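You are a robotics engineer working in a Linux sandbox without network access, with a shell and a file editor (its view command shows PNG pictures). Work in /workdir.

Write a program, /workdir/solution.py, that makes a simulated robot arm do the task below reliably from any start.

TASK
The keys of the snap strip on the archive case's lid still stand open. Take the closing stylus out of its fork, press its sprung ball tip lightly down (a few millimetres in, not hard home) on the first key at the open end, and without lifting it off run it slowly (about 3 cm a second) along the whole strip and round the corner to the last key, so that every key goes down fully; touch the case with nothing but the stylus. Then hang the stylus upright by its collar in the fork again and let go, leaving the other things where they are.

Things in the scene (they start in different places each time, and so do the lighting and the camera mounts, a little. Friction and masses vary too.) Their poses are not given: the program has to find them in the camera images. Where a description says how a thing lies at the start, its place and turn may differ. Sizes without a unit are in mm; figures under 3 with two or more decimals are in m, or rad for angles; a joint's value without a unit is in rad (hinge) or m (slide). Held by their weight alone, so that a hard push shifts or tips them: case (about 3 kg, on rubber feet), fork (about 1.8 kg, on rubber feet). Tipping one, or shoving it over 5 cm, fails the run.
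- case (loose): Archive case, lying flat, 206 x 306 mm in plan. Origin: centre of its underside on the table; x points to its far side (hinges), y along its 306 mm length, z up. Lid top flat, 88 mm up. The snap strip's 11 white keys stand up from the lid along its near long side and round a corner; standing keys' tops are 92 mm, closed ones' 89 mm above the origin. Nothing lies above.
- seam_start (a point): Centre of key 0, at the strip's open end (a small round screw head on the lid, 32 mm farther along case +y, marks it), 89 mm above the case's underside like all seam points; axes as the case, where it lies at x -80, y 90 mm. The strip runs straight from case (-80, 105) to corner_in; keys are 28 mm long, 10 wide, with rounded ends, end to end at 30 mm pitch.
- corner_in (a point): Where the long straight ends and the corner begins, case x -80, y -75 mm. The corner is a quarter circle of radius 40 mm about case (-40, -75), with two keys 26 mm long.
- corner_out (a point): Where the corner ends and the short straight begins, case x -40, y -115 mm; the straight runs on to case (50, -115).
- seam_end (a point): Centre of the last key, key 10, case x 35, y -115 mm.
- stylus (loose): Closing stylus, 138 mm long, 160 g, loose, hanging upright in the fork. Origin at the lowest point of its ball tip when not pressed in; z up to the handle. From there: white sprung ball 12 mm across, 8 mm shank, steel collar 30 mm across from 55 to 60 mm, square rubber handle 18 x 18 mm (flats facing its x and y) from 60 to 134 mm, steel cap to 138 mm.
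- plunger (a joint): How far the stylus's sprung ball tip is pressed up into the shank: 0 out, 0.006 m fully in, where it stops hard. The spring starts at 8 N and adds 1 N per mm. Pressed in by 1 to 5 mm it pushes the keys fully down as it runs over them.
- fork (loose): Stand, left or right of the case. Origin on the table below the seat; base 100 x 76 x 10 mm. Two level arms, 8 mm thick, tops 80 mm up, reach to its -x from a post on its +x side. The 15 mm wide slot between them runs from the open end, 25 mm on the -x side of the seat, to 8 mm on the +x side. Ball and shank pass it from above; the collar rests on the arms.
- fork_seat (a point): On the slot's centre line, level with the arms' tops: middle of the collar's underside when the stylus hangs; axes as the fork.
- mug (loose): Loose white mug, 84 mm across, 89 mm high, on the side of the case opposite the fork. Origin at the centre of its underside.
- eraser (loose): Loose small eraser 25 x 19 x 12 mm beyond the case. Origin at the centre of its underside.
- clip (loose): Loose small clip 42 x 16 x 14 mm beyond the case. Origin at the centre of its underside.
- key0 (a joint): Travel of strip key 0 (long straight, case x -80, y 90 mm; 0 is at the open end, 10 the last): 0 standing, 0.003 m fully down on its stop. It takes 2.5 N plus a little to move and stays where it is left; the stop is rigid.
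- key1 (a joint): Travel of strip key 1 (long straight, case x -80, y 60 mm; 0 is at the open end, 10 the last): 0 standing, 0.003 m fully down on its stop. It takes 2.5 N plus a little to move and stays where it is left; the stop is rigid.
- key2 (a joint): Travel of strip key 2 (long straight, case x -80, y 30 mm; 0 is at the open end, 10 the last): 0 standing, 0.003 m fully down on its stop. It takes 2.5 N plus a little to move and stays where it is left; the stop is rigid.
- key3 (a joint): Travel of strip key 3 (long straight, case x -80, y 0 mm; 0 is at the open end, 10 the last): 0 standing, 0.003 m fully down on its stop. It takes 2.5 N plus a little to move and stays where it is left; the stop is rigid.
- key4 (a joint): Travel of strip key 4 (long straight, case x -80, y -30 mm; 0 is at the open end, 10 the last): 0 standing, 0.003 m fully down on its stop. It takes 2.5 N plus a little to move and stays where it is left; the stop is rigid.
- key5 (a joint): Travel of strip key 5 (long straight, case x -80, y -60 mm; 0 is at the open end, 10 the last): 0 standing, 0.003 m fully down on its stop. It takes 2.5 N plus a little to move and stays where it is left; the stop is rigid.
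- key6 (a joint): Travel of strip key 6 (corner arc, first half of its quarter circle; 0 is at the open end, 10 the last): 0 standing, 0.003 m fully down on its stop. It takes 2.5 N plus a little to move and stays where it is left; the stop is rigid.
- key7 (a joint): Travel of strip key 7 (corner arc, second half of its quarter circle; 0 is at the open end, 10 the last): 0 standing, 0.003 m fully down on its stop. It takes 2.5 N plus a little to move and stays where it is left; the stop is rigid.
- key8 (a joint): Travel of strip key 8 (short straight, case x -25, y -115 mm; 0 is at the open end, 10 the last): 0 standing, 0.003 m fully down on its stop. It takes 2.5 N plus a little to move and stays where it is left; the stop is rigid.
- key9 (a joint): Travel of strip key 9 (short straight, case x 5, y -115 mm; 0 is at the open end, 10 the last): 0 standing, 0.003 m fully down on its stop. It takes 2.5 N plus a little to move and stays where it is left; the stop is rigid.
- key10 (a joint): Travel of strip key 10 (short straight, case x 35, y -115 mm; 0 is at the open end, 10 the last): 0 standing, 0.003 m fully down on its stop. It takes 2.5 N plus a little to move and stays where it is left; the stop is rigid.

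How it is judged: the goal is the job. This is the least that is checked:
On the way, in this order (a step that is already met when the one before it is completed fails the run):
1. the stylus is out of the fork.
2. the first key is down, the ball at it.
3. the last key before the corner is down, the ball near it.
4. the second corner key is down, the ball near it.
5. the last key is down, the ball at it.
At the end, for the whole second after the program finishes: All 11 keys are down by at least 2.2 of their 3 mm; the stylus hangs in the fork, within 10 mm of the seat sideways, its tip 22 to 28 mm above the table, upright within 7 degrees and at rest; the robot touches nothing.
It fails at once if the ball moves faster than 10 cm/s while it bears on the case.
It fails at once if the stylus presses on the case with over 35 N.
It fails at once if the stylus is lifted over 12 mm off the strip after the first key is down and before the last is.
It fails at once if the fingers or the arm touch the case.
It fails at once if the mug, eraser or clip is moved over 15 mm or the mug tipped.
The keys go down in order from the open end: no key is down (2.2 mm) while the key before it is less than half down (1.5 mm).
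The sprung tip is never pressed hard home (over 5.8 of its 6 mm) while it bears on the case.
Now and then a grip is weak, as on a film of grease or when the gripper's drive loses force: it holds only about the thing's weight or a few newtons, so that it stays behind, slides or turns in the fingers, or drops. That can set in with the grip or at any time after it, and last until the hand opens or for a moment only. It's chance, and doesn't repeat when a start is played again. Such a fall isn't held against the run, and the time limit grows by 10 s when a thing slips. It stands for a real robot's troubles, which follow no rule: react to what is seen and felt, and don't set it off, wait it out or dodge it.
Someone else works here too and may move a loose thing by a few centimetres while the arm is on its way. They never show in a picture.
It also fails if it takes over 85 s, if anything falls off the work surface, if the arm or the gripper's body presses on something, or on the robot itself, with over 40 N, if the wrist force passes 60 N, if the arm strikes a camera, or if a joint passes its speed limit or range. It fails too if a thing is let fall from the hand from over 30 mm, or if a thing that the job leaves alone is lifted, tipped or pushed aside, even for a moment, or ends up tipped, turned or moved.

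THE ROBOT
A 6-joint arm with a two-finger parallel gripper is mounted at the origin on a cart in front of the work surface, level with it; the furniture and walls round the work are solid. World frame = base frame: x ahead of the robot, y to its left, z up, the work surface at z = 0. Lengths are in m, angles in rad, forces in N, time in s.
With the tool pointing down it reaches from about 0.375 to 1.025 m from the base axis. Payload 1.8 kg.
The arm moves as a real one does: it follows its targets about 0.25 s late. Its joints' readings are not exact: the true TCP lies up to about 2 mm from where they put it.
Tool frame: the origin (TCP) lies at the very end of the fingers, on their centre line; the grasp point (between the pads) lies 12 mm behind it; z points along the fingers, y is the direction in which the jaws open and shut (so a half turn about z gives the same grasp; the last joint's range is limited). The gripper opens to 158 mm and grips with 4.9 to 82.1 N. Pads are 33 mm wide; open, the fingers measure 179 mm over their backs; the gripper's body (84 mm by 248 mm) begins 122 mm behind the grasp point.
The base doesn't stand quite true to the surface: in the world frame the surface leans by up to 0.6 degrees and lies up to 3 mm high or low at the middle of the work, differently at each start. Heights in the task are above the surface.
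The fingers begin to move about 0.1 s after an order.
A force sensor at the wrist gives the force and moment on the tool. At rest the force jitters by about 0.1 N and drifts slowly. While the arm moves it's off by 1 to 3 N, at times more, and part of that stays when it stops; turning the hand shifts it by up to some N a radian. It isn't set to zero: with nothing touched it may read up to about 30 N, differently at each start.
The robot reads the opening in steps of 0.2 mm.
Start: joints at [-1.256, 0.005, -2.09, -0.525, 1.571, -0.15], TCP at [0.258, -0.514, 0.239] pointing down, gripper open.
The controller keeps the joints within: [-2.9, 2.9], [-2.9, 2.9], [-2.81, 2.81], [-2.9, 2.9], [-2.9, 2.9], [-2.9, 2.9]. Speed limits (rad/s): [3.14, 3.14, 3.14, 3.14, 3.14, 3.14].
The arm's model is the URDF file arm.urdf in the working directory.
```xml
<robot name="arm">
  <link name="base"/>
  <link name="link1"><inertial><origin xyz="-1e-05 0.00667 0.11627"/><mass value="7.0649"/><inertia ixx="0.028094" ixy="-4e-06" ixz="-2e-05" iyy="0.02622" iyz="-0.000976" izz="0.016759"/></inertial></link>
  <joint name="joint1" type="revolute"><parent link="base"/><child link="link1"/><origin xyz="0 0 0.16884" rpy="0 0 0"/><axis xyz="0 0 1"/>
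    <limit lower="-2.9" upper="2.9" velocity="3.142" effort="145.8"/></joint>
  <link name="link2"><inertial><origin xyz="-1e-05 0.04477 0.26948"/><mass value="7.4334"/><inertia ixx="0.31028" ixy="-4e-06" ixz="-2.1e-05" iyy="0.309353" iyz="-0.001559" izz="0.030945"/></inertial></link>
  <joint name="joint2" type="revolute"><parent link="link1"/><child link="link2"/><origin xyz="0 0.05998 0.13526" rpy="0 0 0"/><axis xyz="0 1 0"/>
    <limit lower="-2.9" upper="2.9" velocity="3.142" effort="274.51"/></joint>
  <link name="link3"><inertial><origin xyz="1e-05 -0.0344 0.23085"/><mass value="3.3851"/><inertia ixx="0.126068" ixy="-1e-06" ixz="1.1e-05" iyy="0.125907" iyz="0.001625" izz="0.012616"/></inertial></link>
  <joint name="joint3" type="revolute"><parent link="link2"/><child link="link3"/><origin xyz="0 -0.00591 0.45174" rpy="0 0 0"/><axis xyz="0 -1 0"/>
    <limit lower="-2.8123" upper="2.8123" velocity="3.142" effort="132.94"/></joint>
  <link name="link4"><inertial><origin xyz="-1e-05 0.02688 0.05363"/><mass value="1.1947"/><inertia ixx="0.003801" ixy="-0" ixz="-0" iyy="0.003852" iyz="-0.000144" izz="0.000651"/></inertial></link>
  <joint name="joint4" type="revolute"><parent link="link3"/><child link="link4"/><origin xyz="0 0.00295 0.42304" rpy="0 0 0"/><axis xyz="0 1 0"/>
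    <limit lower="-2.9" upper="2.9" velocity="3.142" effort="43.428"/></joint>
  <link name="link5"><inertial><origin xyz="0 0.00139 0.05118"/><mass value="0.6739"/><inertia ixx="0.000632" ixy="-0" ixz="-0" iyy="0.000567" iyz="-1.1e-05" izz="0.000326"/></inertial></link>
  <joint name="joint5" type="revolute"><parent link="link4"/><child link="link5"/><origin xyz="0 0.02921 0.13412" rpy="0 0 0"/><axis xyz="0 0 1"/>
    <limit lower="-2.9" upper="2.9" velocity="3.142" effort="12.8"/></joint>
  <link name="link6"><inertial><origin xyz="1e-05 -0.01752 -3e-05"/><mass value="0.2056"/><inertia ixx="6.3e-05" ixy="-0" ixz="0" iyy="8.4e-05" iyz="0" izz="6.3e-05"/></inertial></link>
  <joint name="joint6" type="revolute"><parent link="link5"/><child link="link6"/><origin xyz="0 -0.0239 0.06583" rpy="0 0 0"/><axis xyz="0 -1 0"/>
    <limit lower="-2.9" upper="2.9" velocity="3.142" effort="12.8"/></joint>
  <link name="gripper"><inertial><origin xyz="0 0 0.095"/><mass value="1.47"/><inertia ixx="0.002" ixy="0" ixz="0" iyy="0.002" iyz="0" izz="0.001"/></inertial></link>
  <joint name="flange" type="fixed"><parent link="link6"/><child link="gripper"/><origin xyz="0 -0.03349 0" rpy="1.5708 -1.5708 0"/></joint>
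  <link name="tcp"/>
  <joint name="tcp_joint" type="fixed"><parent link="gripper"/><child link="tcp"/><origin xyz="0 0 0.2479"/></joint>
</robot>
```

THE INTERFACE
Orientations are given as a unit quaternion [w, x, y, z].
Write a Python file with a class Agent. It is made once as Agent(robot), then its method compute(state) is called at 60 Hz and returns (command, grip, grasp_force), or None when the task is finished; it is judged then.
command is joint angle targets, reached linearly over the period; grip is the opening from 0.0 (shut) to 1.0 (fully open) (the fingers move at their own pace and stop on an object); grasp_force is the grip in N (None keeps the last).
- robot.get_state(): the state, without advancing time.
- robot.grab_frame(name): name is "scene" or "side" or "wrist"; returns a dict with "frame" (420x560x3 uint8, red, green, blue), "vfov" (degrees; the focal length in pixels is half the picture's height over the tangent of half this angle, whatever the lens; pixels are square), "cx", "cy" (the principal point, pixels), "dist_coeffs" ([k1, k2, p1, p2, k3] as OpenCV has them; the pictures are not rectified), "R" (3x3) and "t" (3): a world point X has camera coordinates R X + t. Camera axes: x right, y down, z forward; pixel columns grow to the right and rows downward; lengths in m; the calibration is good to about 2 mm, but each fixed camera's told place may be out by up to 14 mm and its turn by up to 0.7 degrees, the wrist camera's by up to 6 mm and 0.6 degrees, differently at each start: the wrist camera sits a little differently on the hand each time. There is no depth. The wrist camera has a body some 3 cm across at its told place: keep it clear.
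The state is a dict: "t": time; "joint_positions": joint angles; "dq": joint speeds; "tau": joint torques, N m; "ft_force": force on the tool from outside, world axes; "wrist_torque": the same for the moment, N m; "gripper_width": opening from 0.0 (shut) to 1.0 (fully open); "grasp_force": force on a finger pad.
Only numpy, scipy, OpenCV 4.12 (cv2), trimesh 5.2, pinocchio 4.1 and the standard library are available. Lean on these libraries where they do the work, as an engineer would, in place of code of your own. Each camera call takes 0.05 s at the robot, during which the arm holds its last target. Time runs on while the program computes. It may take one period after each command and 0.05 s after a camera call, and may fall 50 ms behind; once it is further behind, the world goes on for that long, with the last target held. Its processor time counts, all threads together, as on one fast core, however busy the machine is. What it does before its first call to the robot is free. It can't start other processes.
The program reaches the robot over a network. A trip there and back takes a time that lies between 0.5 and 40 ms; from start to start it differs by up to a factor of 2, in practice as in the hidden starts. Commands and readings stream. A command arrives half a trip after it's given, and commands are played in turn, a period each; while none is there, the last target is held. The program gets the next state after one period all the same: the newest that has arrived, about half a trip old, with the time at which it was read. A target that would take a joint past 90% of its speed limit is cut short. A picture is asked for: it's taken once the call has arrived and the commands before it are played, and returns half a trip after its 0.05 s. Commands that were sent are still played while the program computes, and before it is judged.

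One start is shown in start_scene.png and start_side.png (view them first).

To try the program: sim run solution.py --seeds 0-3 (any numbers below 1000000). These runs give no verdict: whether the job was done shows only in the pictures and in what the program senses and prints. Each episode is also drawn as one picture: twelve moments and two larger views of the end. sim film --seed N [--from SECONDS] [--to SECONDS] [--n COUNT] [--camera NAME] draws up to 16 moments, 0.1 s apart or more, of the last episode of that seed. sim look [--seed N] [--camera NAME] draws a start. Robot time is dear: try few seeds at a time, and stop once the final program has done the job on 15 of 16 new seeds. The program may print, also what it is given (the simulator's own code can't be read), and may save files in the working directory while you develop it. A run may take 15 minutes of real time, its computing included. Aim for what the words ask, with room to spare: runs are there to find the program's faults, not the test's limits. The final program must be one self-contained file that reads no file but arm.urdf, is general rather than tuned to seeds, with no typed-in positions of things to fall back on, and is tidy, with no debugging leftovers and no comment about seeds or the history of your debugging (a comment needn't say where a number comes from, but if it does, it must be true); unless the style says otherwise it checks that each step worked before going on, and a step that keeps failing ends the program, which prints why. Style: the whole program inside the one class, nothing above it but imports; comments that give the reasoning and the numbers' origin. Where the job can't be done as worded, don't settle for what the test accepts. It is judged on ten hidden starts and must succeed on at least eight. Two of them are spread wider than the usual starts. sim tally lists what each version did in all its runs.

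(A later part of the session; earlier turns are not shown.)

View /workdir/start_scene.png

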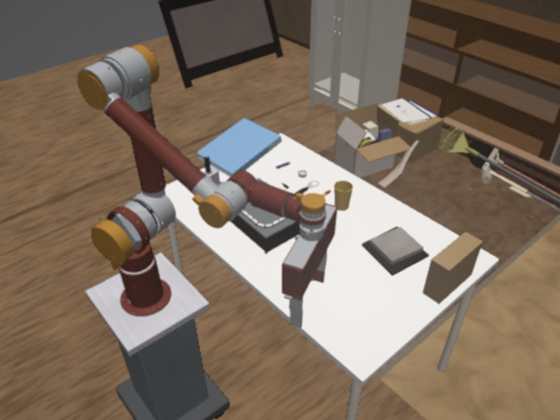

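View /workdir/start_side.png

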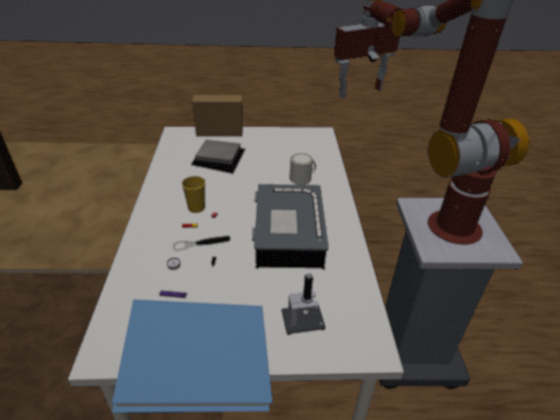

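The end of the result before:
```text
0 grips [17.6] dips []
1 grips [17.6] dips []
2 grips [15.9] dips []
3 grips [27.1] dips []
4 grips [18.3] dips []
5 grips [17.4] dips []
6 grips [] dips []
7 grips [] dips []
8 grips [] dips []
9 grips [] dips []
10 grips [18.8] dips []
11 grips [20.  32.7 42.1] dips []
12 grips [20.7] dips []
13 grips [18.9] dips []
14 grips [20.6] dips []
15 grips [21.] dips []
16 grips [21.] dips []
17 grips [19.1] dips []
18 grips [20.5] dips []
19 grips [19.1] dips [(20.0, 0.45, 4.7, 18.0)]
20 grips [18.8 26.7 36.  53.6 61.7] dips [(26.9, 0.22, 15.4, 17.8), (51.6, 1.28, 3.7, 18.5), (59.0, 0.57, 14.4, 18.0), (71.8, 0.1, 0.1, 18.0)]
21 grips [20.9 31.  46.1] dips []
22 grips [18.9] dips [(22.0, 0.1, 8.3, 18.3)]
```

```bash
cd /workdir; python3 - <<'E'
from lib import *
for l in load(20)['log']:
    if 26.4<l['t']<27.5 or 58.9<l['t']<59.6: print('%.2f gf %.1f w %.1f z %.1f Fz %.1f'%(l['t'],l['grasp_force'],l['gripper_width']*158,l['hand'][2,3]*1e3,l['ft_force'][2]),end=' | ')
E
sim tally
```

```text
26.42 gf 0.0 w 24.0 z 87.2 Fz 10.4 | 26.43 gf 0.0 w 24.0 z 87.2 Fz 10.4 | 26.45 gf 0.0 w 24.0 z 87.3 Fz 10.3 | 26.47 gf 0.0 w 24.0 z 87.3 Fz 10.3 | 26.48 gf 0.0 w 24.0 z 87.3 Fz 10.4 | 26.50 gf 0.0 w 24.0 z 87.3 Fz 10.4 | 26.52 gf 0.0 w 23.6 z 87.3 Fz 10.4 | 26.53 gf 0.0 w 21.7 z 87.3 Fz 10.3 | 26.55 gf 0.0 w 19.2 z 87.3 Fz 10.3 | 26.57 gf 60.2 w 17.6 z 87.3 Fz 9.8 | 26.58 gf 60.0 w 17.6 z 87.3 Fz 10.2 | 26.60 gf 60.0 w 17.6 z 87.3 Fz 10.2 | 26.62 gf 60.0 w 17.6 z 87.3 Fz 10.3 | 26.63 gf 60.0 w 17.6 z 87.3 Fz 10.0 | 26.65 gf 60.0 w 17.6 z 87.3 Fz 10.2 | 26.67 gf 60.0 w 17.6 z 87.3 Fz 10.1 | 26.68 gf 60.0 w 17.6 z 87.3 Fz 9.9 | 26.70 gf 60.0 w 17.6 z 87.3 Fz 10.1 | 26.72 gf 60.0 w 17.6 z 87.3 Fz 10.0 | 26.80 gf 60.0 w 17.6 z 87.3 Fz 9.0 | 26.82 gf 60.0 w 17.6 z 87.3 Fz 8.6 | 26.83 gf 60.0 w 17.6 z 87.3 Fz 8.5 | 26.85 gf 60.0 w 17.6 z 87.3 Fz 8.3 | 26.87 gf 60.0 w 17.6 z 87.3 Fz 8.3 | 26.88 gf 60.0 w 17.6 z 87.3 Fz 8.4 | 26.90 gf 33.7 w 17.6 z 87.4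 Fz 8.6 | 26.92 gf 22.6 w 17.8 z 87.4 Fz 8.2 | 26.93 gf 18.6 w 17.8 z 87.5 Fz 8.9 | 26.95 gf 17.0 w 17.8 z 87.5 Fz 8.7 | 26.97 gf 16.2 w 17.8 z 87.5 Fz 8.6 | 26.98 gf 15.8 w 17.8 z 87.6 Fz 8.6 | 27.00 gf 15.6 w 17.8 z 87.8 Fz 8.2 | 27.02 gf 15.5 w 17.8 z 88.1 Fz 8.4 | 27.03 gf 15.5 w 17.8 z 88.4 Fz 8.3 | 27.05 gf 15.5 w 17.8 z 88.8 Fz 8.3 | 27.07 gf 15.5 w 17.8 z 89.4 Fz 8.3 | 27.08 gf 15.5 w 17.8 z 90.1 Fz 8.7 | 27.10 gf 15.4 w 17.8 z 90.8 Fz 8.8 | 27.12 gf 15.4 w 17.8 z 91.7 Fz 8.8 | 27.13 gf 60.2 w 17.6 z 92.5 Fz 8.7 | 27.15 gf 60.0 w 17.6 z 93.4 Fz 8.4 | 27.17 gf 60.0 w 17.6 z 94.3 Fz 9.1 | 27.18 gf 60.0 w 17.6 z 95.1 Fz 8.8 | 27.20 gf 60.0 w 17.6 z 95.8 Fz 8.8 | 27.22 gf 60.0 w 17.6 z 96.5 Fz 8.5 | 27.23 gf 60.0 w 17.6 z 97.2 Fz 8.8 | 27.25 gf 60.0 w 17.6 z 97.7 Fz 9.1 | 27.27 gf 60.0 w 17.6 z 98.2 Fz 8.7 | 27.28 gf 60.0 w 17.6 z 98.6 Fz 8.7 | 27.30 gf 60.0 w 17.6 z 98.8 Fz 8.4 | 27.32 gf 60.0 w 17.6 z 99.0 Fz 8.5 | 27.33 gf 60.0 w 17.6 z 99.2 Fz 8.7 | 27.35 gf 60.0 w 17.6 z 99.3 Fz 8.5 | 27.37 gf 60.0 w 17.6 z 99.3 Fz 8.3 | 27.38 gf 60.0 w 17.6 z 99.4 Fz 8.1 | 27.40 gf 60.0 w 17.6 z 99.4 Fz 8.2 | 27.42 gf 60.0 w 17.6 z 99.4 Fz 8.4 | 27.43 gf 60.0 w 17.6 z 99.5 Fz 8.3 | 27.45 gf 60.0 w 17.6 z 99.5 Fz 8.3 | 27.47 gf 60.0 w 17.6 z 99.5 Fz 8.1 | 27.48 gf 60.0 w 17.6 z 99.6 Fz 8.1 | 58.91 gf 61.9 w 17.6 z 148.1 Fz 17.6 | 58.92 gf 61.9 w 17.6 z 148.2 Fz 17.8 | 58.94 gf 61.9 w 17.6 z 148.2 Fz 17.9 | 58.96 gf 61.9 w 17.6 z 148.2 Fz 17.9 | 58.98 gf 61.9 w 17.6 z 148.2 Fz 17.9 | 58.99 gf 50.1 w 17.6 z 148.2 Fz 18.3 | 59.01 gf 29.5 w 17.8 z 148.2 Fz 18.0 | 59.02 gf 21.7 w 17.8 z 148.3 Fz 18.2 | 59.04 gf 18.5 w 18.0 z 148.3 Fz 18.1 | 59.06 gf 16.8 w 18.0 z 148.4 Fz 18.2 | 59.08 gf 15.9 w 18.0 z 148.4 Fz 18.6 | 59.09 gf 15.4 w 18.0 z 148.4 Fz 18.5 | 59.11 gf 15.2 w 18.0 z 148.3 Fz 18.3 | 59.12 gf 14.9 w 18.0 z 148.3 Fz 18.3 | 59.14 gf 14.8 w 18.0 z 148.2 Fz 17.8 | 59.16 gf 14.6 w 18.0 z 148.2 Fz 18.3 | 59.17 gf 14.5 w 18.0 z 148.2 Fz 18.0 | 59.19 gf 14.4 w 18.0 z 148.3 Fz 17.9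 | 59.21 gf 14.4 w 18.0 z 148.3 Fz 18.3 | 59.23 gf 14.5 w 18.0 z 148.3 Fz 18.2 | 59.24 gf 14.5 w 18.0 z 148.4 Fz 18.4 | 59.26 gf 14.6 w 18.0 z 148.4 Fz 18.3 | 59.27 gf 14.5 w 18.0 z 148.3 Fz 18.2 | 59.29 gf 14.5 w 18.0 z 148.3 Fz 18.1 | 59.31 gf 14.6 w 18.0 z 148.3 Fz 17.7 | 59.33 gf 14.7 w 18.0 z 148.3 Fz 17.7 | 59.34 gf 14.7 w 18.0 z 148.3 Fz 18.0 | 59.36 gf 14.7 w 18.0 z 148.3 Fz 18.0 | 59.38 gf 14.7 w 18.0 z 148.3 Fz 17.7 | 59.39 gf 14.7 w 18.0 z 148.3 Fz 17.6 | 59.41 gf 14.7 w 18.0 z 148.3 Fz 18.1 | 59.42 gf 14.7 w 18.0 z 148.4 Fz 18.3 | 59.44 gf 14.7 w 18.0 z 148.4 Fz 18.1 | 59.46 gf 14.6 w 18.0 z 148.4 Fz 18.3 | 59.48 gf 14.6 w 18.0 z 148.4 Fz 18.1 | 59.49 gf 14.7 w 18.0 z 148.4 Fz 17.8 | 59.51 gf 14.7 w 18.0 z 148.4 Fz 17.8 | 59.52 gf 14.6 w 18.0 z 148.4 Fz 17.8 | 59.54 gf 14.6 w 18.0 z 148.4 Fz 17.9 | 59.56 gf 14.6 w 18.0 z 148.4 Fz 17.8 | 59.58 gf 14.6 w 18.0 z 148.4 Fz 17.8 | 59.59 gf 63.8 w 17.6 z 148.4 Fz 18.1 | versions 1-1: 1 runs
version 2, p1.py: 1 runs, on seeds 1; peak wrist force 2 N, highest fall 0 mm, largest shift of a thing to be left alone 0 mm
version 3, dev.py: 1 runs, on seeds 1; peak wrist force 13 N, highest fall 0 mm, largest shift of a thing to be left alone 0 mm
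version 4, dev.py: 1 runs, on seeds 1; peak wrist force 12 N, highest fall 0 mm, largest shift of a thing to be left alone 0 mm
version 5, dev.py: 4 runs, on seeds 2-5; peak wrist force 15 N, highest fall 0 mm, largest shift of a thing to be left alone 0 mm
version 6, dev.py: 4 runs, on seeds 6-9; peak wrist force 3 N, highest fall 0 mm, largest shift of a thing to be left alone 0 mm
version 7, dev.py: 2 runs, on seeds 6-7; peak wrist force 23 N, highest fall 0 mm, largest shift of a thing to be left alone 0 mm
version 8, dev.py: 3 runs, on seeds 8-10; peak wrist force 12 N, highest fall 0 mm, largest shift of a thing to be left alone 0 mm
version 9, dev.py: 4 runs, on seeds 9-12; peak wrist force 12 N, highest fall 0 mm, largest shift of a thing to be left alone 0 mm
version 10, dev.py: 1 runs, on seeds 12; peak wrist force 5 N, highest fall 0 mm, largest shift of a thing to be left alone 0 mm
version 11, f1.py: 1 runs, on seeds 13; peak wrist force 11 N, highest fall 0 mm, largest shift of a thing to be left alone 0 mm
version 12, f2.py: 1 runs, on seeds 14; peak wrist force 12 N, highest fall 0 mm, largest shift of a thing to be left alone 0 mm
version 13, f3.py: 1 runs, on seeds 15; peak wrist force 12 N, highest fall 72 mm, largest shift of a thing to be left alone 0 mm
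The program as it stands hasn't run.
```

```bash
cd /workdir; python3 - <<'E'
s=open('solution.py').read()
def rep(a,b,new):
    global s
    i=s.index(a);j=s.index(b,i) if b else len(s);s=s[:i]+new+s[j:]
def sub(a,b):
    global s
    assert s.count(a)==1,a
    s=s.replace(a,b)
sub("    GRIP_FORCE = 60.0                           # ample against 10 N of push, and within the gripper's 82 N\n",
    "    GRIP_FORCE, FULL_FORCE = 45.0, 82.0         # ample against 10 N of push; the most that the gripper gives\n")
sub("        self.opening = self.OPENING\n","        self.opening, self.grip_force = self.OPENING, self.GRIP_FORCE\n")
sub("""    def compute(self, state):
        self.state = state
""","""    def compute(self, state):
        was_gripping, self.state = self.gripping(), state
        if self.opening > 0:
            self.grip_force = self.GRIP_FORCE
        elif was_gripping and not self.gripping():               # the grip is failing: squeeze as hard as possible
            self.grip_force = self.FULL_FORCE
""")
sub("self.opening / self.OPENING, self.GRIP_FORCE","self.opening / self.OPENING, self.grip_force")
sub('> 0.5 * self.GRIP_FORCE','> 0.65 * self.GRIP_FORCE')
sub("        slide is the prior spread of its lengthwise place, which a picture gives only to some 3 mm.\n","        slide is the prior spread of its lengthwise place, which the outlines' size gives only roughly.\n")
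rep("        # Sliding and turning move the collar","    # ----------------------------------------------------------------------------------- step 1",'''
        # Sliding and turning move the handle's foot and the cap up or down the picture (the cap by 1.2 px for each mm
        # slid); sideways movement is only the pads flexing. These two rows are measured well, so they set the new pose.
        def rows(T):
            return self.project(view, self.apply(view.hand @ T, np.array([(0.009, 0, 0.061), (0, 0, self.CAP_TOP)])))[:, 1]

        def moved(p):
            return self.pose(z=-0.012, ry=p[0]) @ self.pose(z=0.012) @ self.held @ self.pose(z=p[1])

        if np.abs(rows(held) - rows(self.held)).max() < 2.0:
            return False
        if not self.weak:
            self.say("the stylus has slipped in the fingers")
        self.held, self.weak = moved(least_squares(lambda p: rows(moved(p)) - rows(held), np.zeros(2)).x), True
        return True

''')
rep("        if (self.DOWN @ self.held)[2, 3] > -self.COLLAR_TOP - 0.008","        self.weak = False\n\n    def engage",'''        if (self.DOWN @ self.held)[2, 3] > -self.COLLAR_TOP - 0.012 or not self.gripping():
            self.say("gripping afresh on the strip")
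            # Briefly, so that it has no time to tip, and shutting gently, so that the ball is not flicked sideways.
            # At 24 mm the fingertips are still over the 30 mm collar.
            for self.opening in np.r_[np.full(7, 0.024), np.linspace(0.023, 0.017, 8)]:
                yield
            yield from self.jaws(0.0)
            held = self.fit_held(self.look(), slide=0.0)
            self.held = self.held if held is None else held
''')
sub("self.weak, self.load, s = True, np.zeros(3), trail[0]","self.load, s = np.zeros(3), trail[0]")
sub("if not self.slipped(self.look()) and not self.weak and self.push() > 7.0:","if not self.slipped(self.look()) and not self.weak and self.push() > 7.0 and s == self.KEY_AT[-1]:")
sub("min(0.004 - above, 0)","min(0.005 - above, 0)")
sub("self.feel_down(0.011)","self.feel_down(0.018)")
sub('''"""Rises until the ball is 22 mm higher than the keys, as the stylus is then seen to sit in the fingers."""''','''"""Rises to the carrying height, as the stylus is then seen to sit in the fingers."""''')
sub("self.KEY_UP + 0.022 -","self.KEY_UP + self.CARRY -")
sub("s, height = 0.0, 0.022","s, height = 0.0, self.CARRY")
sub("    COLLAR_GAP = 0.0025\n","    COLLAR_GAP = 0.0025\n    CARRY = 0.040                               # ball's height over the keys on the way: room for it to slip down\n")
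sub("yield from self.carry(self.over(s, 0.004), speed=0.04)","yield from self.carry(self.over(s, 0.004), speed=0.05)")
open('solution.py','w').write(s)
E
python3 - <<'E'
from lib import *
for n in (20,21,22):
    a=None;o=[]
    for i,v in enumerate(load(n)['views']):
        if v['held'] is None: a=None;continue
        h=a.held if a else None;first=a is None;a,w=at(v);a.state['t']=w.t;a.weak=True
        if first: a.held=a.fit_held(w,slide=0.);continue
        a.held=h
        try:
            if a.slipped(w): o.append('%.1f %s %.1f'%(w.t,((a.DOWN@a.held)[:3,3]*1e3).round(1),np.degrees((a.DOWN@a.held)[0,2])))
        except Exception as e: print(e);break
    print(n,*o,sep='\n  ')
E
```

```text
20
  19.5 [ -0.5   0.3 -73.2] 0.5
  27.5 [  0.1   0.2 -67.2] 0.3
  52.3 [  0.3   0.2 -60.5] 0.2
  53.6 [ -0.    0.2 -62.1] 0.5
  60.4 [ -1.8   0.2 -60.4] 1.9
  73.5 [   2.6    0.2 -104.7] -1.0
21
  28.8 [ -2.   -0.  -61.9] 0.8
  29.7 [ -3.3  -0.  -61.6] 1.8
  44.2 [ -3.2  -0.  -59.6] 1.7
  44.8 [ -1.9  -0.  -58.5] 0.7
  59.9 [ -1.1  -0.  -58.3] 0.0
22
  42.4 [ -0.4  -0.1 -67.5] 0.6
  43.0 [ -1.2  -0.1 -68.4] 1.2
  46.7 [ -0.5  -0.1 -73. ] 0.6
  49.4 [  0.9  -0.1 -68. ] -0.3
  50.1 [ -2.1  -0.1 -61.9] 2.0
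  50.5 [ -4.2  -0.1 -67.3] 3.3
  51.0 [  0.4  -0.1 -65. ] 0.0
  52.2 [ -1.   -0.1 -65.5] 1.0
  55.0 [  -4.2   -0.1 -100.1] 2.4
  55.9 [  -4.    -0.1 -133.4] 1.7
```

```bash
cd /workdir; python3 pl.py 20 72.5 81; python3 - <<'E'
from lib import *
D=load(20)
for v in D['views'][-5:]:
    a,w=at(v);h=a.fit_held(w);print(w.t,(a.DOWN@h)[:3,3],'hand z',w.hand[2,3],'fork',a.fork[2,3])
print([round(v['hand'][2,3],4) for v in D['views'] if 35<v['t']<36.3])
E
```

View /workdir/p.png

```text
71.2167 [-0.0027 -0.0004 -0.0659] hand z 0.1804451594655806 fork -0.0017849233179429735
73.5167 [ 0.0034  0.0001 -0.097 ] hand z 0.18128735689215442 fork -0.0017849233179429735
74.7667 [ 0.0036  0.0001 -0.0958] hand z 0.13570219130574057 fork -0.0027935853671005977
76.6083 [ 0.0033  0.0002 -0.0962] hand z 0.13467915404141761 fork -0.0026748033664007647
80.0583 [ 0.0031  0.0001 -0.0968] hand z 0.11748594148027341 fork -0.0026748033664007647
[np.float64(0.0874)]
```

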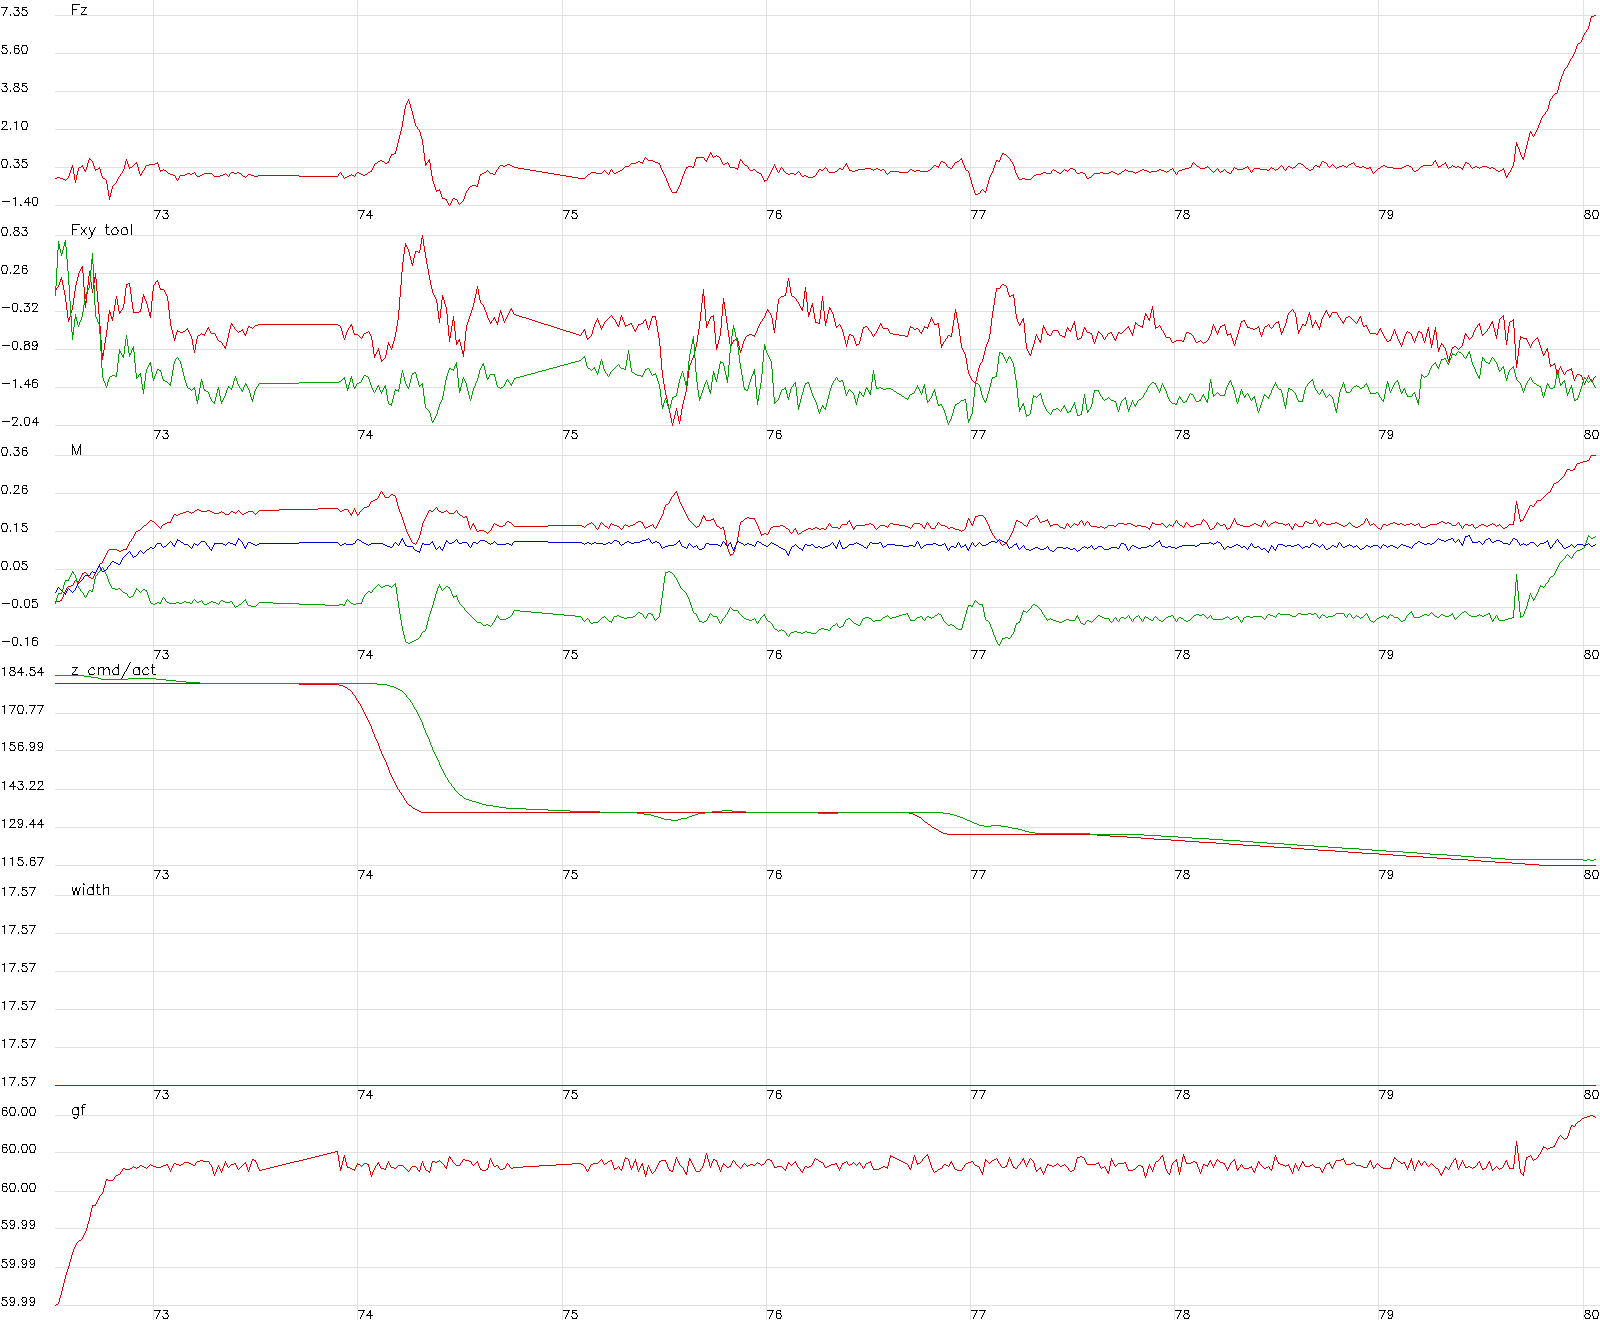

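```bash
cd /workdir; python3 - <<'E'
from lib import *
for r in (.0068,.00665,.0065):
  out=[]
  for n in (10,12,13,14,15,16,17,18,21,22):
    z=[]
    for v in [v for v in load(n)['views'] if v['held'] is not None][1:]:
        a,w=at(v);a.cap=a.disc(r,.138)
        if abs((a.DOWN@a.held)[2,3]+.0625)>3e-4 or (n>20 and w.t>26): break
        z.append((a.DOWN@a.fit_held(w))[2,3]*1e3+62.5)
    out.append((np.min(z).round(1),np.max(z).round(1)))
  print(r,np.array(out).T)
E
```

```text
0.0068 [[-3.5 -2.2 -5.8 -3.1 -4.4 -5.2 -3.9  1.8 -5.1 -3.3]
 [ 3.3  5.5 -1.9 -0.8 -0.3  5.1  4.9  5.9 -2.1  3.1]]
0.00665 [[-2.1 -1.7 -3.1 -1.6 -2.3 -2.7 -2.5  4.2 -2.8 -1.5]
 [ 0.2  6.9 -1.2 -0.5  0.5  6.6  5.8  6.6 -1.1  4.1]]
0.0065 [[-0.5 -1.1 -2.  -1.1 -1.7 -0.7 -1.   5.3 -1.3  0.7]
 [ 1.7  8.6 -0.3  0.   0.9  7.8  7.8  8.3 -0.4  1.5]]
```

```bash
cd /workdir; cat > t11.py <<'E'
from lib import *
ims=[]
for n in (12,16,17,18,13,21):
    D=load(n);o=[]
    for i,v in enumerate(D['views']):
        if v['held'] is None: continue
        a,w=at(v)
        if abs((a.DOWN@a.held)[2,3]+.0625)>3e-4 or (n>20 and w.t>26): continue
        h=a.fit_held(w);o.append(((a.DOWN@h)[2,3]*1e3+62.5,i,h))
    for z,i,h in (min(o,key=lambda x:x[0]),max(o,key=lambda x:x[0])):
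        a,w=at(D['views'][i]);c=a.project(w,a.apply(w.hand@a.held,np.array([[0,0,.138]])))[0].astype(int)-(35,40)
        im=cv2.resize(D['raw'][i][2]['frame'][c[1]:c[1]+70,c[0]:c[0]+70,::-1],(420,420),interpolation=cv2.INTER_CUBIC);im=(255*(im/255.)**.6).astype(np.uint8)
        for so in (a.handle,a.cap):
            p,_=a.outline(w,a.apply(w.hand@h,so),a.fingers(w) if so is a.handle else [])
            for u in a.project(w,p): cv2.circle(im,((u-c+.5)*6).astype(int),2,(0,255,0),-1)
        cv2.putText(im,'%d t%.0f %.1f'%(n,w.t,z),(5,20),0,.7,(0,255,255));ims.append(im)
grid(ims,4)
E
python3 t11.py
```

View /workdir/m.png

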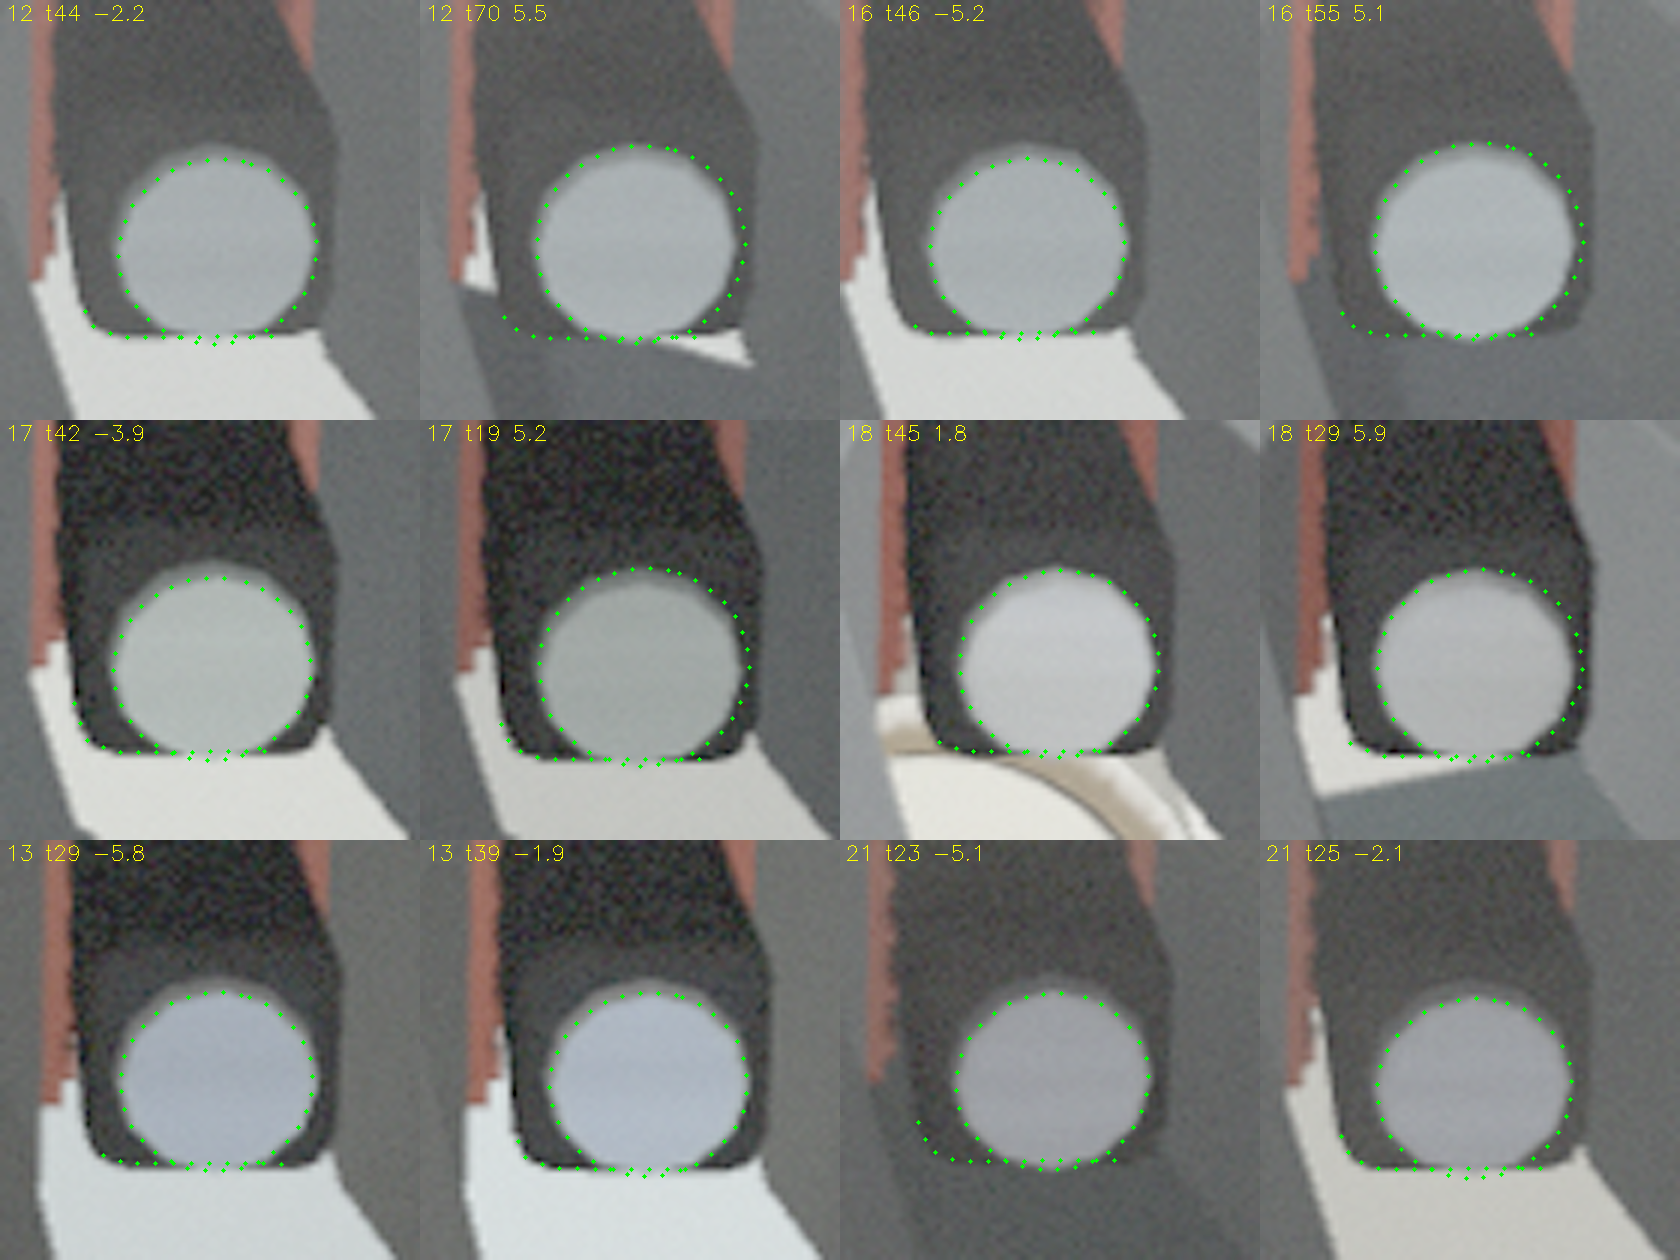

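```bash
cd /workdir; cat > t12.py <<'E'
from lib import *
import sys
Z=[];R=[];S=[]
for n in (10,12,13,14,15,16,17,18,21,22):
    z=[];r=[]
    for v in [v for v in load(n)['views'] if v['held'] is not None][1:]:
        a,w=at(v)
        if abs((a.DOWN@a.held)[2,3]+.0625)>3e-4 or (n>20 and w.t>26): break
        o=a.fit_outlines
        def f(*x): q=o(*x);S.append(q[1]);return q
        a.fit_outlines=f;h=a.fit_held(w)
        z.append((a.DOWN@h)[2,3]*1e3+62.5);r.append(a.project(w,a.apply(w.hand@h,np.array([(0.009, 0, 0.061), (0, 0, .138)])))[:,1])
    r=np.array(r);Z.append((np.min(z),np.max(z)));R.append(np.abs(r-r[0]).max(0))
print('z',np.array(Z).T.round(1),'\nrows',np.array(R).T.round(1),'\nsupport',np.min(S,0),len(S))
E
python3 t12.py
python3 - <<'E'
s=open('solution.py').read()
def sub(a,b):
    global s
    assert s.count(a)==1,a
    s=s.replace(a,b)
sub("""        parts = [(self.cap, 1, []), (self.handle, -1, [self.cap]), (foot, -1, [above_foot])]
""","""        # On the camera's side the cap's wall makes a second edge, which comes and goes with the light: leave it out.
        wall = self.cap[self.cap @ (0.95, 0.3, 0) > 0.003] * (1.1, 1.1, 1)
        parts = [(self.cap, 1, [wall]), (self.handle, -1, [self.cap]), (foot, -1, [above_foot])]
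""")
open('solution.py','w').write(s)
E
python3 t12.py
```

```text
z [[-3.5 -2.2 -5.8 -3.1 -4.4 -5.2 -3.9  1.8 -5.1 -3.3]
 [ 3.3  5.5 -1.9 -0.8 -0.3  5.1  4.9  5.9 -2.1  3.1]] 
rows [[0.4 0.2 0.  0.1 0.1 0.2 0.  0.3 0.  0. ]
 [1.1 1.7 0.6 0.6 0.3 1.  1.5 0.3 0.1 0.9]] 
support [0.6842 0.7    0.75  ] 157
Traceback (most recent call last):
  File "/workdir/t12.py", line 12, in <module>
    z.append((a.DOWN@h)[2,3]*1e3+62.5);r.append(a.project(w,a.apply(w.hand@h,np.array([(0.009, 0, 0.061), (0, 0, .138)])))[:,1])
              ~~~~~~^~
ValueError: matmul: Input operand 1 does not have enough dimensions (has 0, gufunc core with signature (n?,k),(k,m?)->(n?,m?) requires 1)
```

```bash
cd /workdir; sed -i 's/        z.append((a.DOWN@h)/        if h is None: print(n,w.t,S[-1]);continue\n        z.append((a.DOWN@h)/' t12.py; sed -i 's/support\[0\] > 0.6 and support\[1\] > 0.5 else None/support[0] > 0.45 and support[1] > 0.5 else None/; s/support < (0.6, 0.6, 0.5)/support < (0.45, 0.6, 0.5)/' solution.py; python3 t12.py; python3 t11.py
```

View /workdir/m.png

```text
z [[ 0.4  0.7  0.9  0.7 -1.3  0.1 -0.2 -0.4  0.3 -0.2]
 [ 2.   4.7  1.7  3.4  2.1  2.8  1.4  2.2  1.4  1.1]] 
rows [[0.4 0.2 0.  0.1 0.1 0.2 0.  0.2 0.  0. ]
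 [0.9 0.8 0.4 0.4 0.7 0.7 0.5 1.1 0.9 0.2]] 
support [0.5455 0.7    0.75  ] 157
```

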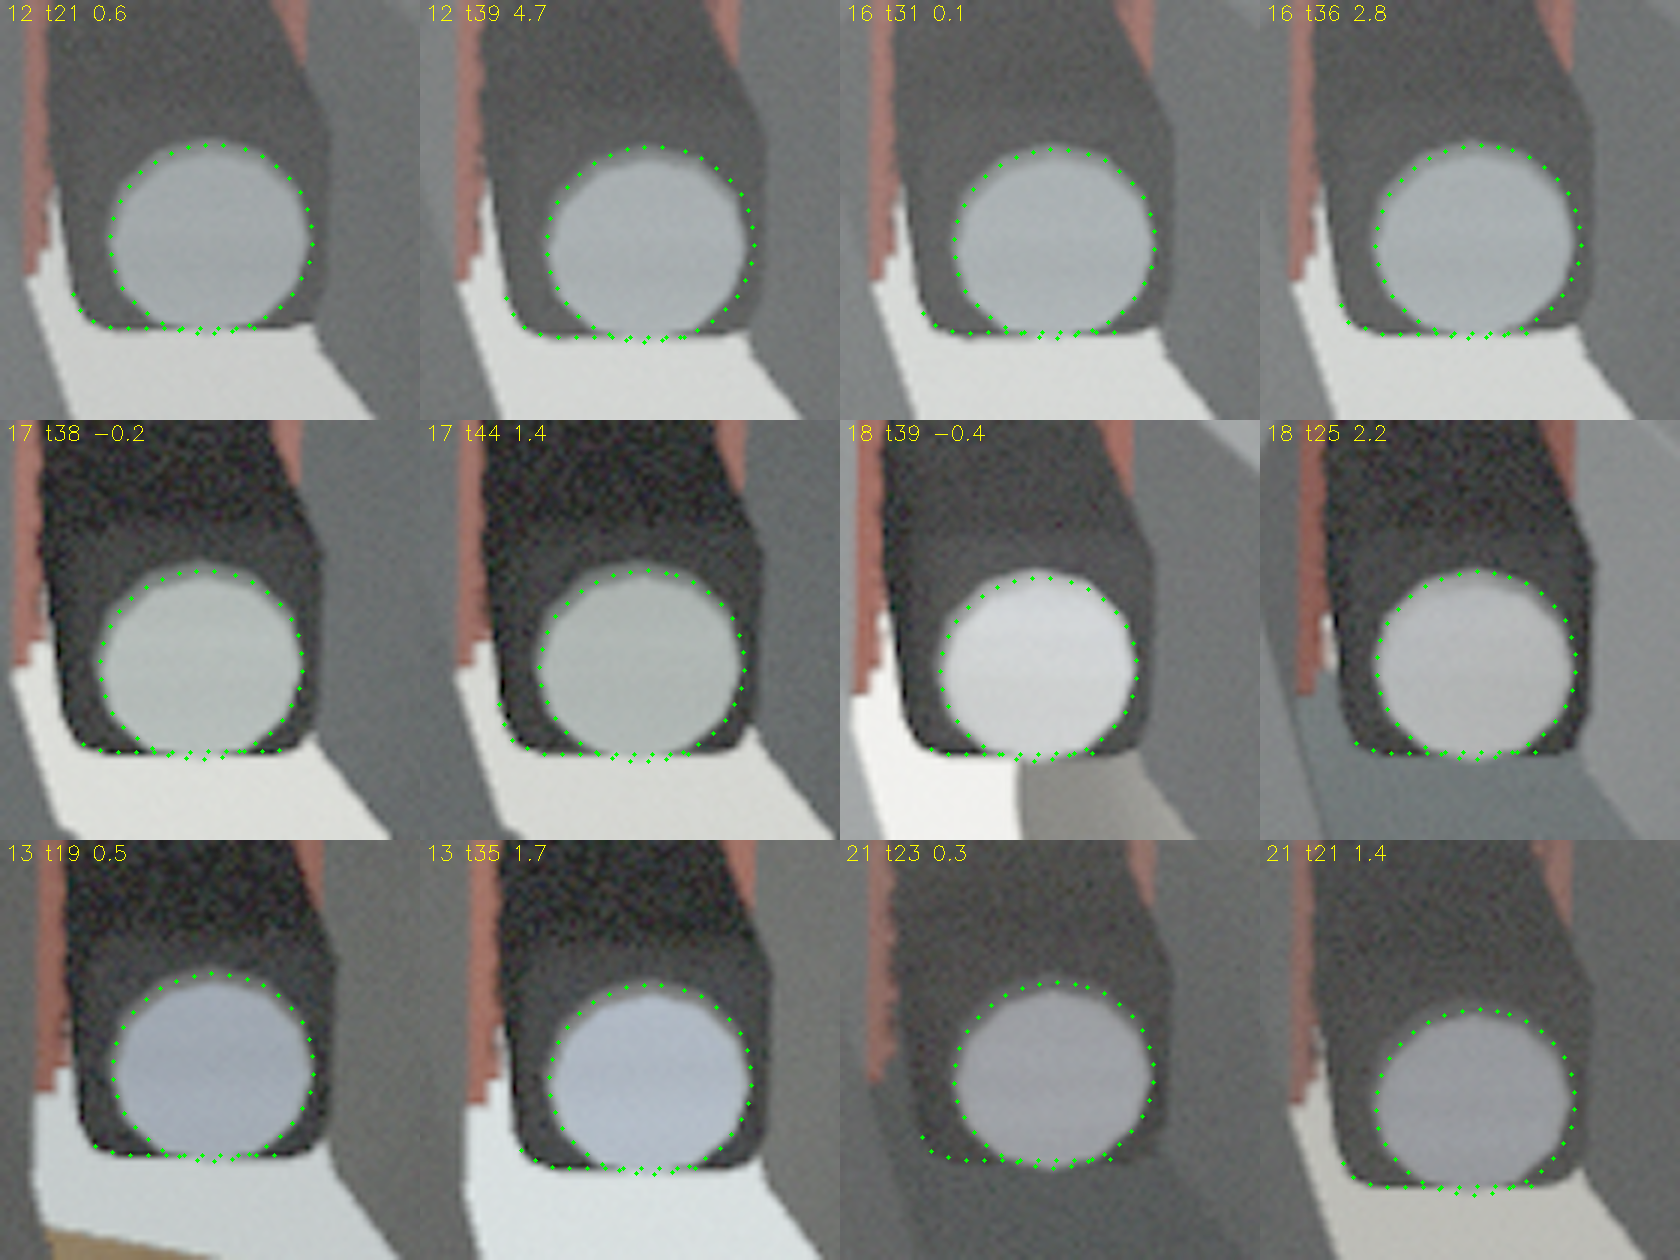

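```bash
cd /workdir; python3 - <<'E'
s=open('solution.py').read()
i=s.index("\n        # Sliding and turning move the handle's foot");j=s.index("    # ----------------------------------------------------------------------------------- step 1")
s=s[:i]+'''        # Sliding and turning move the collar and the cap up or down the picture (the cap by 1.2 px for each mm slid);
        # sideways movement is only the pads flexing under the drag.
        marks = np.array([(0, 0, self.COLLAR_TOP), (0, 0, self.CAP_TOP)])
        before, now = (self.project(view, self.apply(view.hand @ T, marks)) for T in (self.held, held))
        if np.abs(now - before)[:, 1].max() < 2.0:
            return False
        if not self.weak:
            self.say("the stylus has slipped in the fingers")
        self.held, self.weak = held, True
        return True

'''+s[j:]
open('solution.py','w').write(s)
E
cat > t13.py <<'E'
from lib import *
for n in (3,5,20,21,22):
    a=None;o=[]
    for i,v in enumerate(load(n)['views']):
        if v['held'] is None: a=None;continue
        h=a.held if a else None;first=a is None;a,w=at(v);a.state['t']=w.t;a.weak=True
        if first and n>5: a.held=a.fit_held(w,slide=0.);continue
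        a.held=h if n>5 else a.DOWN@a.pose(z=-.0625)
        try:
            if a.slipped(w): o.append('%.1f %s %.1f'%(w.t,((a.DOWN@a.held)[:3,3]*1e3).round(1),np.degrees((a.DOWN@a.held)[0,2])))
        except Exception as e: print(e);break
    print(n,*o,sep='\n  ')
E
python3 t13.py
```

```text
3
  27.1 [  -0.2    0.  -104.8] -0.0
  27.9 [  -0.3    0.1 -104.6] 0.1
  32.0 [  -0.1    0.1 -104.3] -0.0
  36.5 [  -0.6    0.  -104.7] 0.2
  39.0 [  -0.5   -0.1 -105.2] 0.1
  42.5 [ -0.1   0.  -98.9] 1.0
  46.2 [  -0.2   -0.1 -104.3] 0.1
  50.9 [  -0.3    0.1 -104.6] 0.1
  51.9 [  -0.2    0.1 -104.8] -0.1
  54.1 [  -0.3    0.1 -104.5] 0.1
  55.5 [  -0.5    0.  -107.4] -0.3
  57.3 [  -0.2    0.  -104.8] 0.0
5
  17.4 [ -1.8   0.9 -64.1] 1.3
  18.2 [ -1.7   1.  -63.7] 1.3
  22.1 [ -1.7   0.9 -63.9] 1.2
  23.3 [ -1.9   0.9 -64.5] 1.2
  24.4 [ -1.8   0.9 -64.5] 1.2
  29.0 [ -2.    0.9 -64.4] 1.4
  31.6 [ -1.7   0.3 -64.5] 1.1
  35.1 [ -1.8   0.4 -64.7] 1.1
  38.7 [ -1.3   0.3 -62.9] 1.1
  43.1 [ -1.8   0.7 -63.5] 1.3
  44.2 [ -1.8   0.7 -64.1] 1.2
  46.6 [ -1.9   0.8 -64.2] 1.2
  48.1 [ -1.7   1.  -64.2] 1.2
  50.0 [ -1.8   0.9 -64.2] 1.2
20
  19.5 [ -0.3   1.3 -66.2] 2.0
  27.5 [ -0.    1.  -63.8] 1.2
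  52.3 [  0.    0.5 -61.1] 0.3
  53.6 [ -0.2   0.8 -61.2] 0.8
  60.4 [ -2.    0.6 -59.4] 2.3
  73.5 [  3.3   0.  -97.6] -0.3
21
  29.7 [ -3.3  -0.4 -57.4] 2.8
  31.0 [ -3.6   0.3 -58.4] 2.4
  44.8 [ -2.3   0.1 -57.3] 1.3
  59.9 [ -1.3   0.2 -56.3] 0.8
22
  42.4 [ -0.4   0.5 -62.6] 1.8
  43.0 [ -1.    0.6 -62.5] 2.4
  46.7 [ -0.3   0.6 -64.8] 2.4
  49.4 [  0.8   0.9 -64.6] 0.6
  50.1 [ -2.7   0.3 -63.9] 2.0
  50.5 [ -4.1   0.3 -63.4] 4.2
  51.0 [  0.1   0.5 -63.3] 0.7
  52.2 [ -1.1  -0.4 -61.8] 2.0
  55.0 [ -3.7  -0.1 -94.4] 3.1
  55.9 [  -3.3   -0.6 -127.3] 2.2
```

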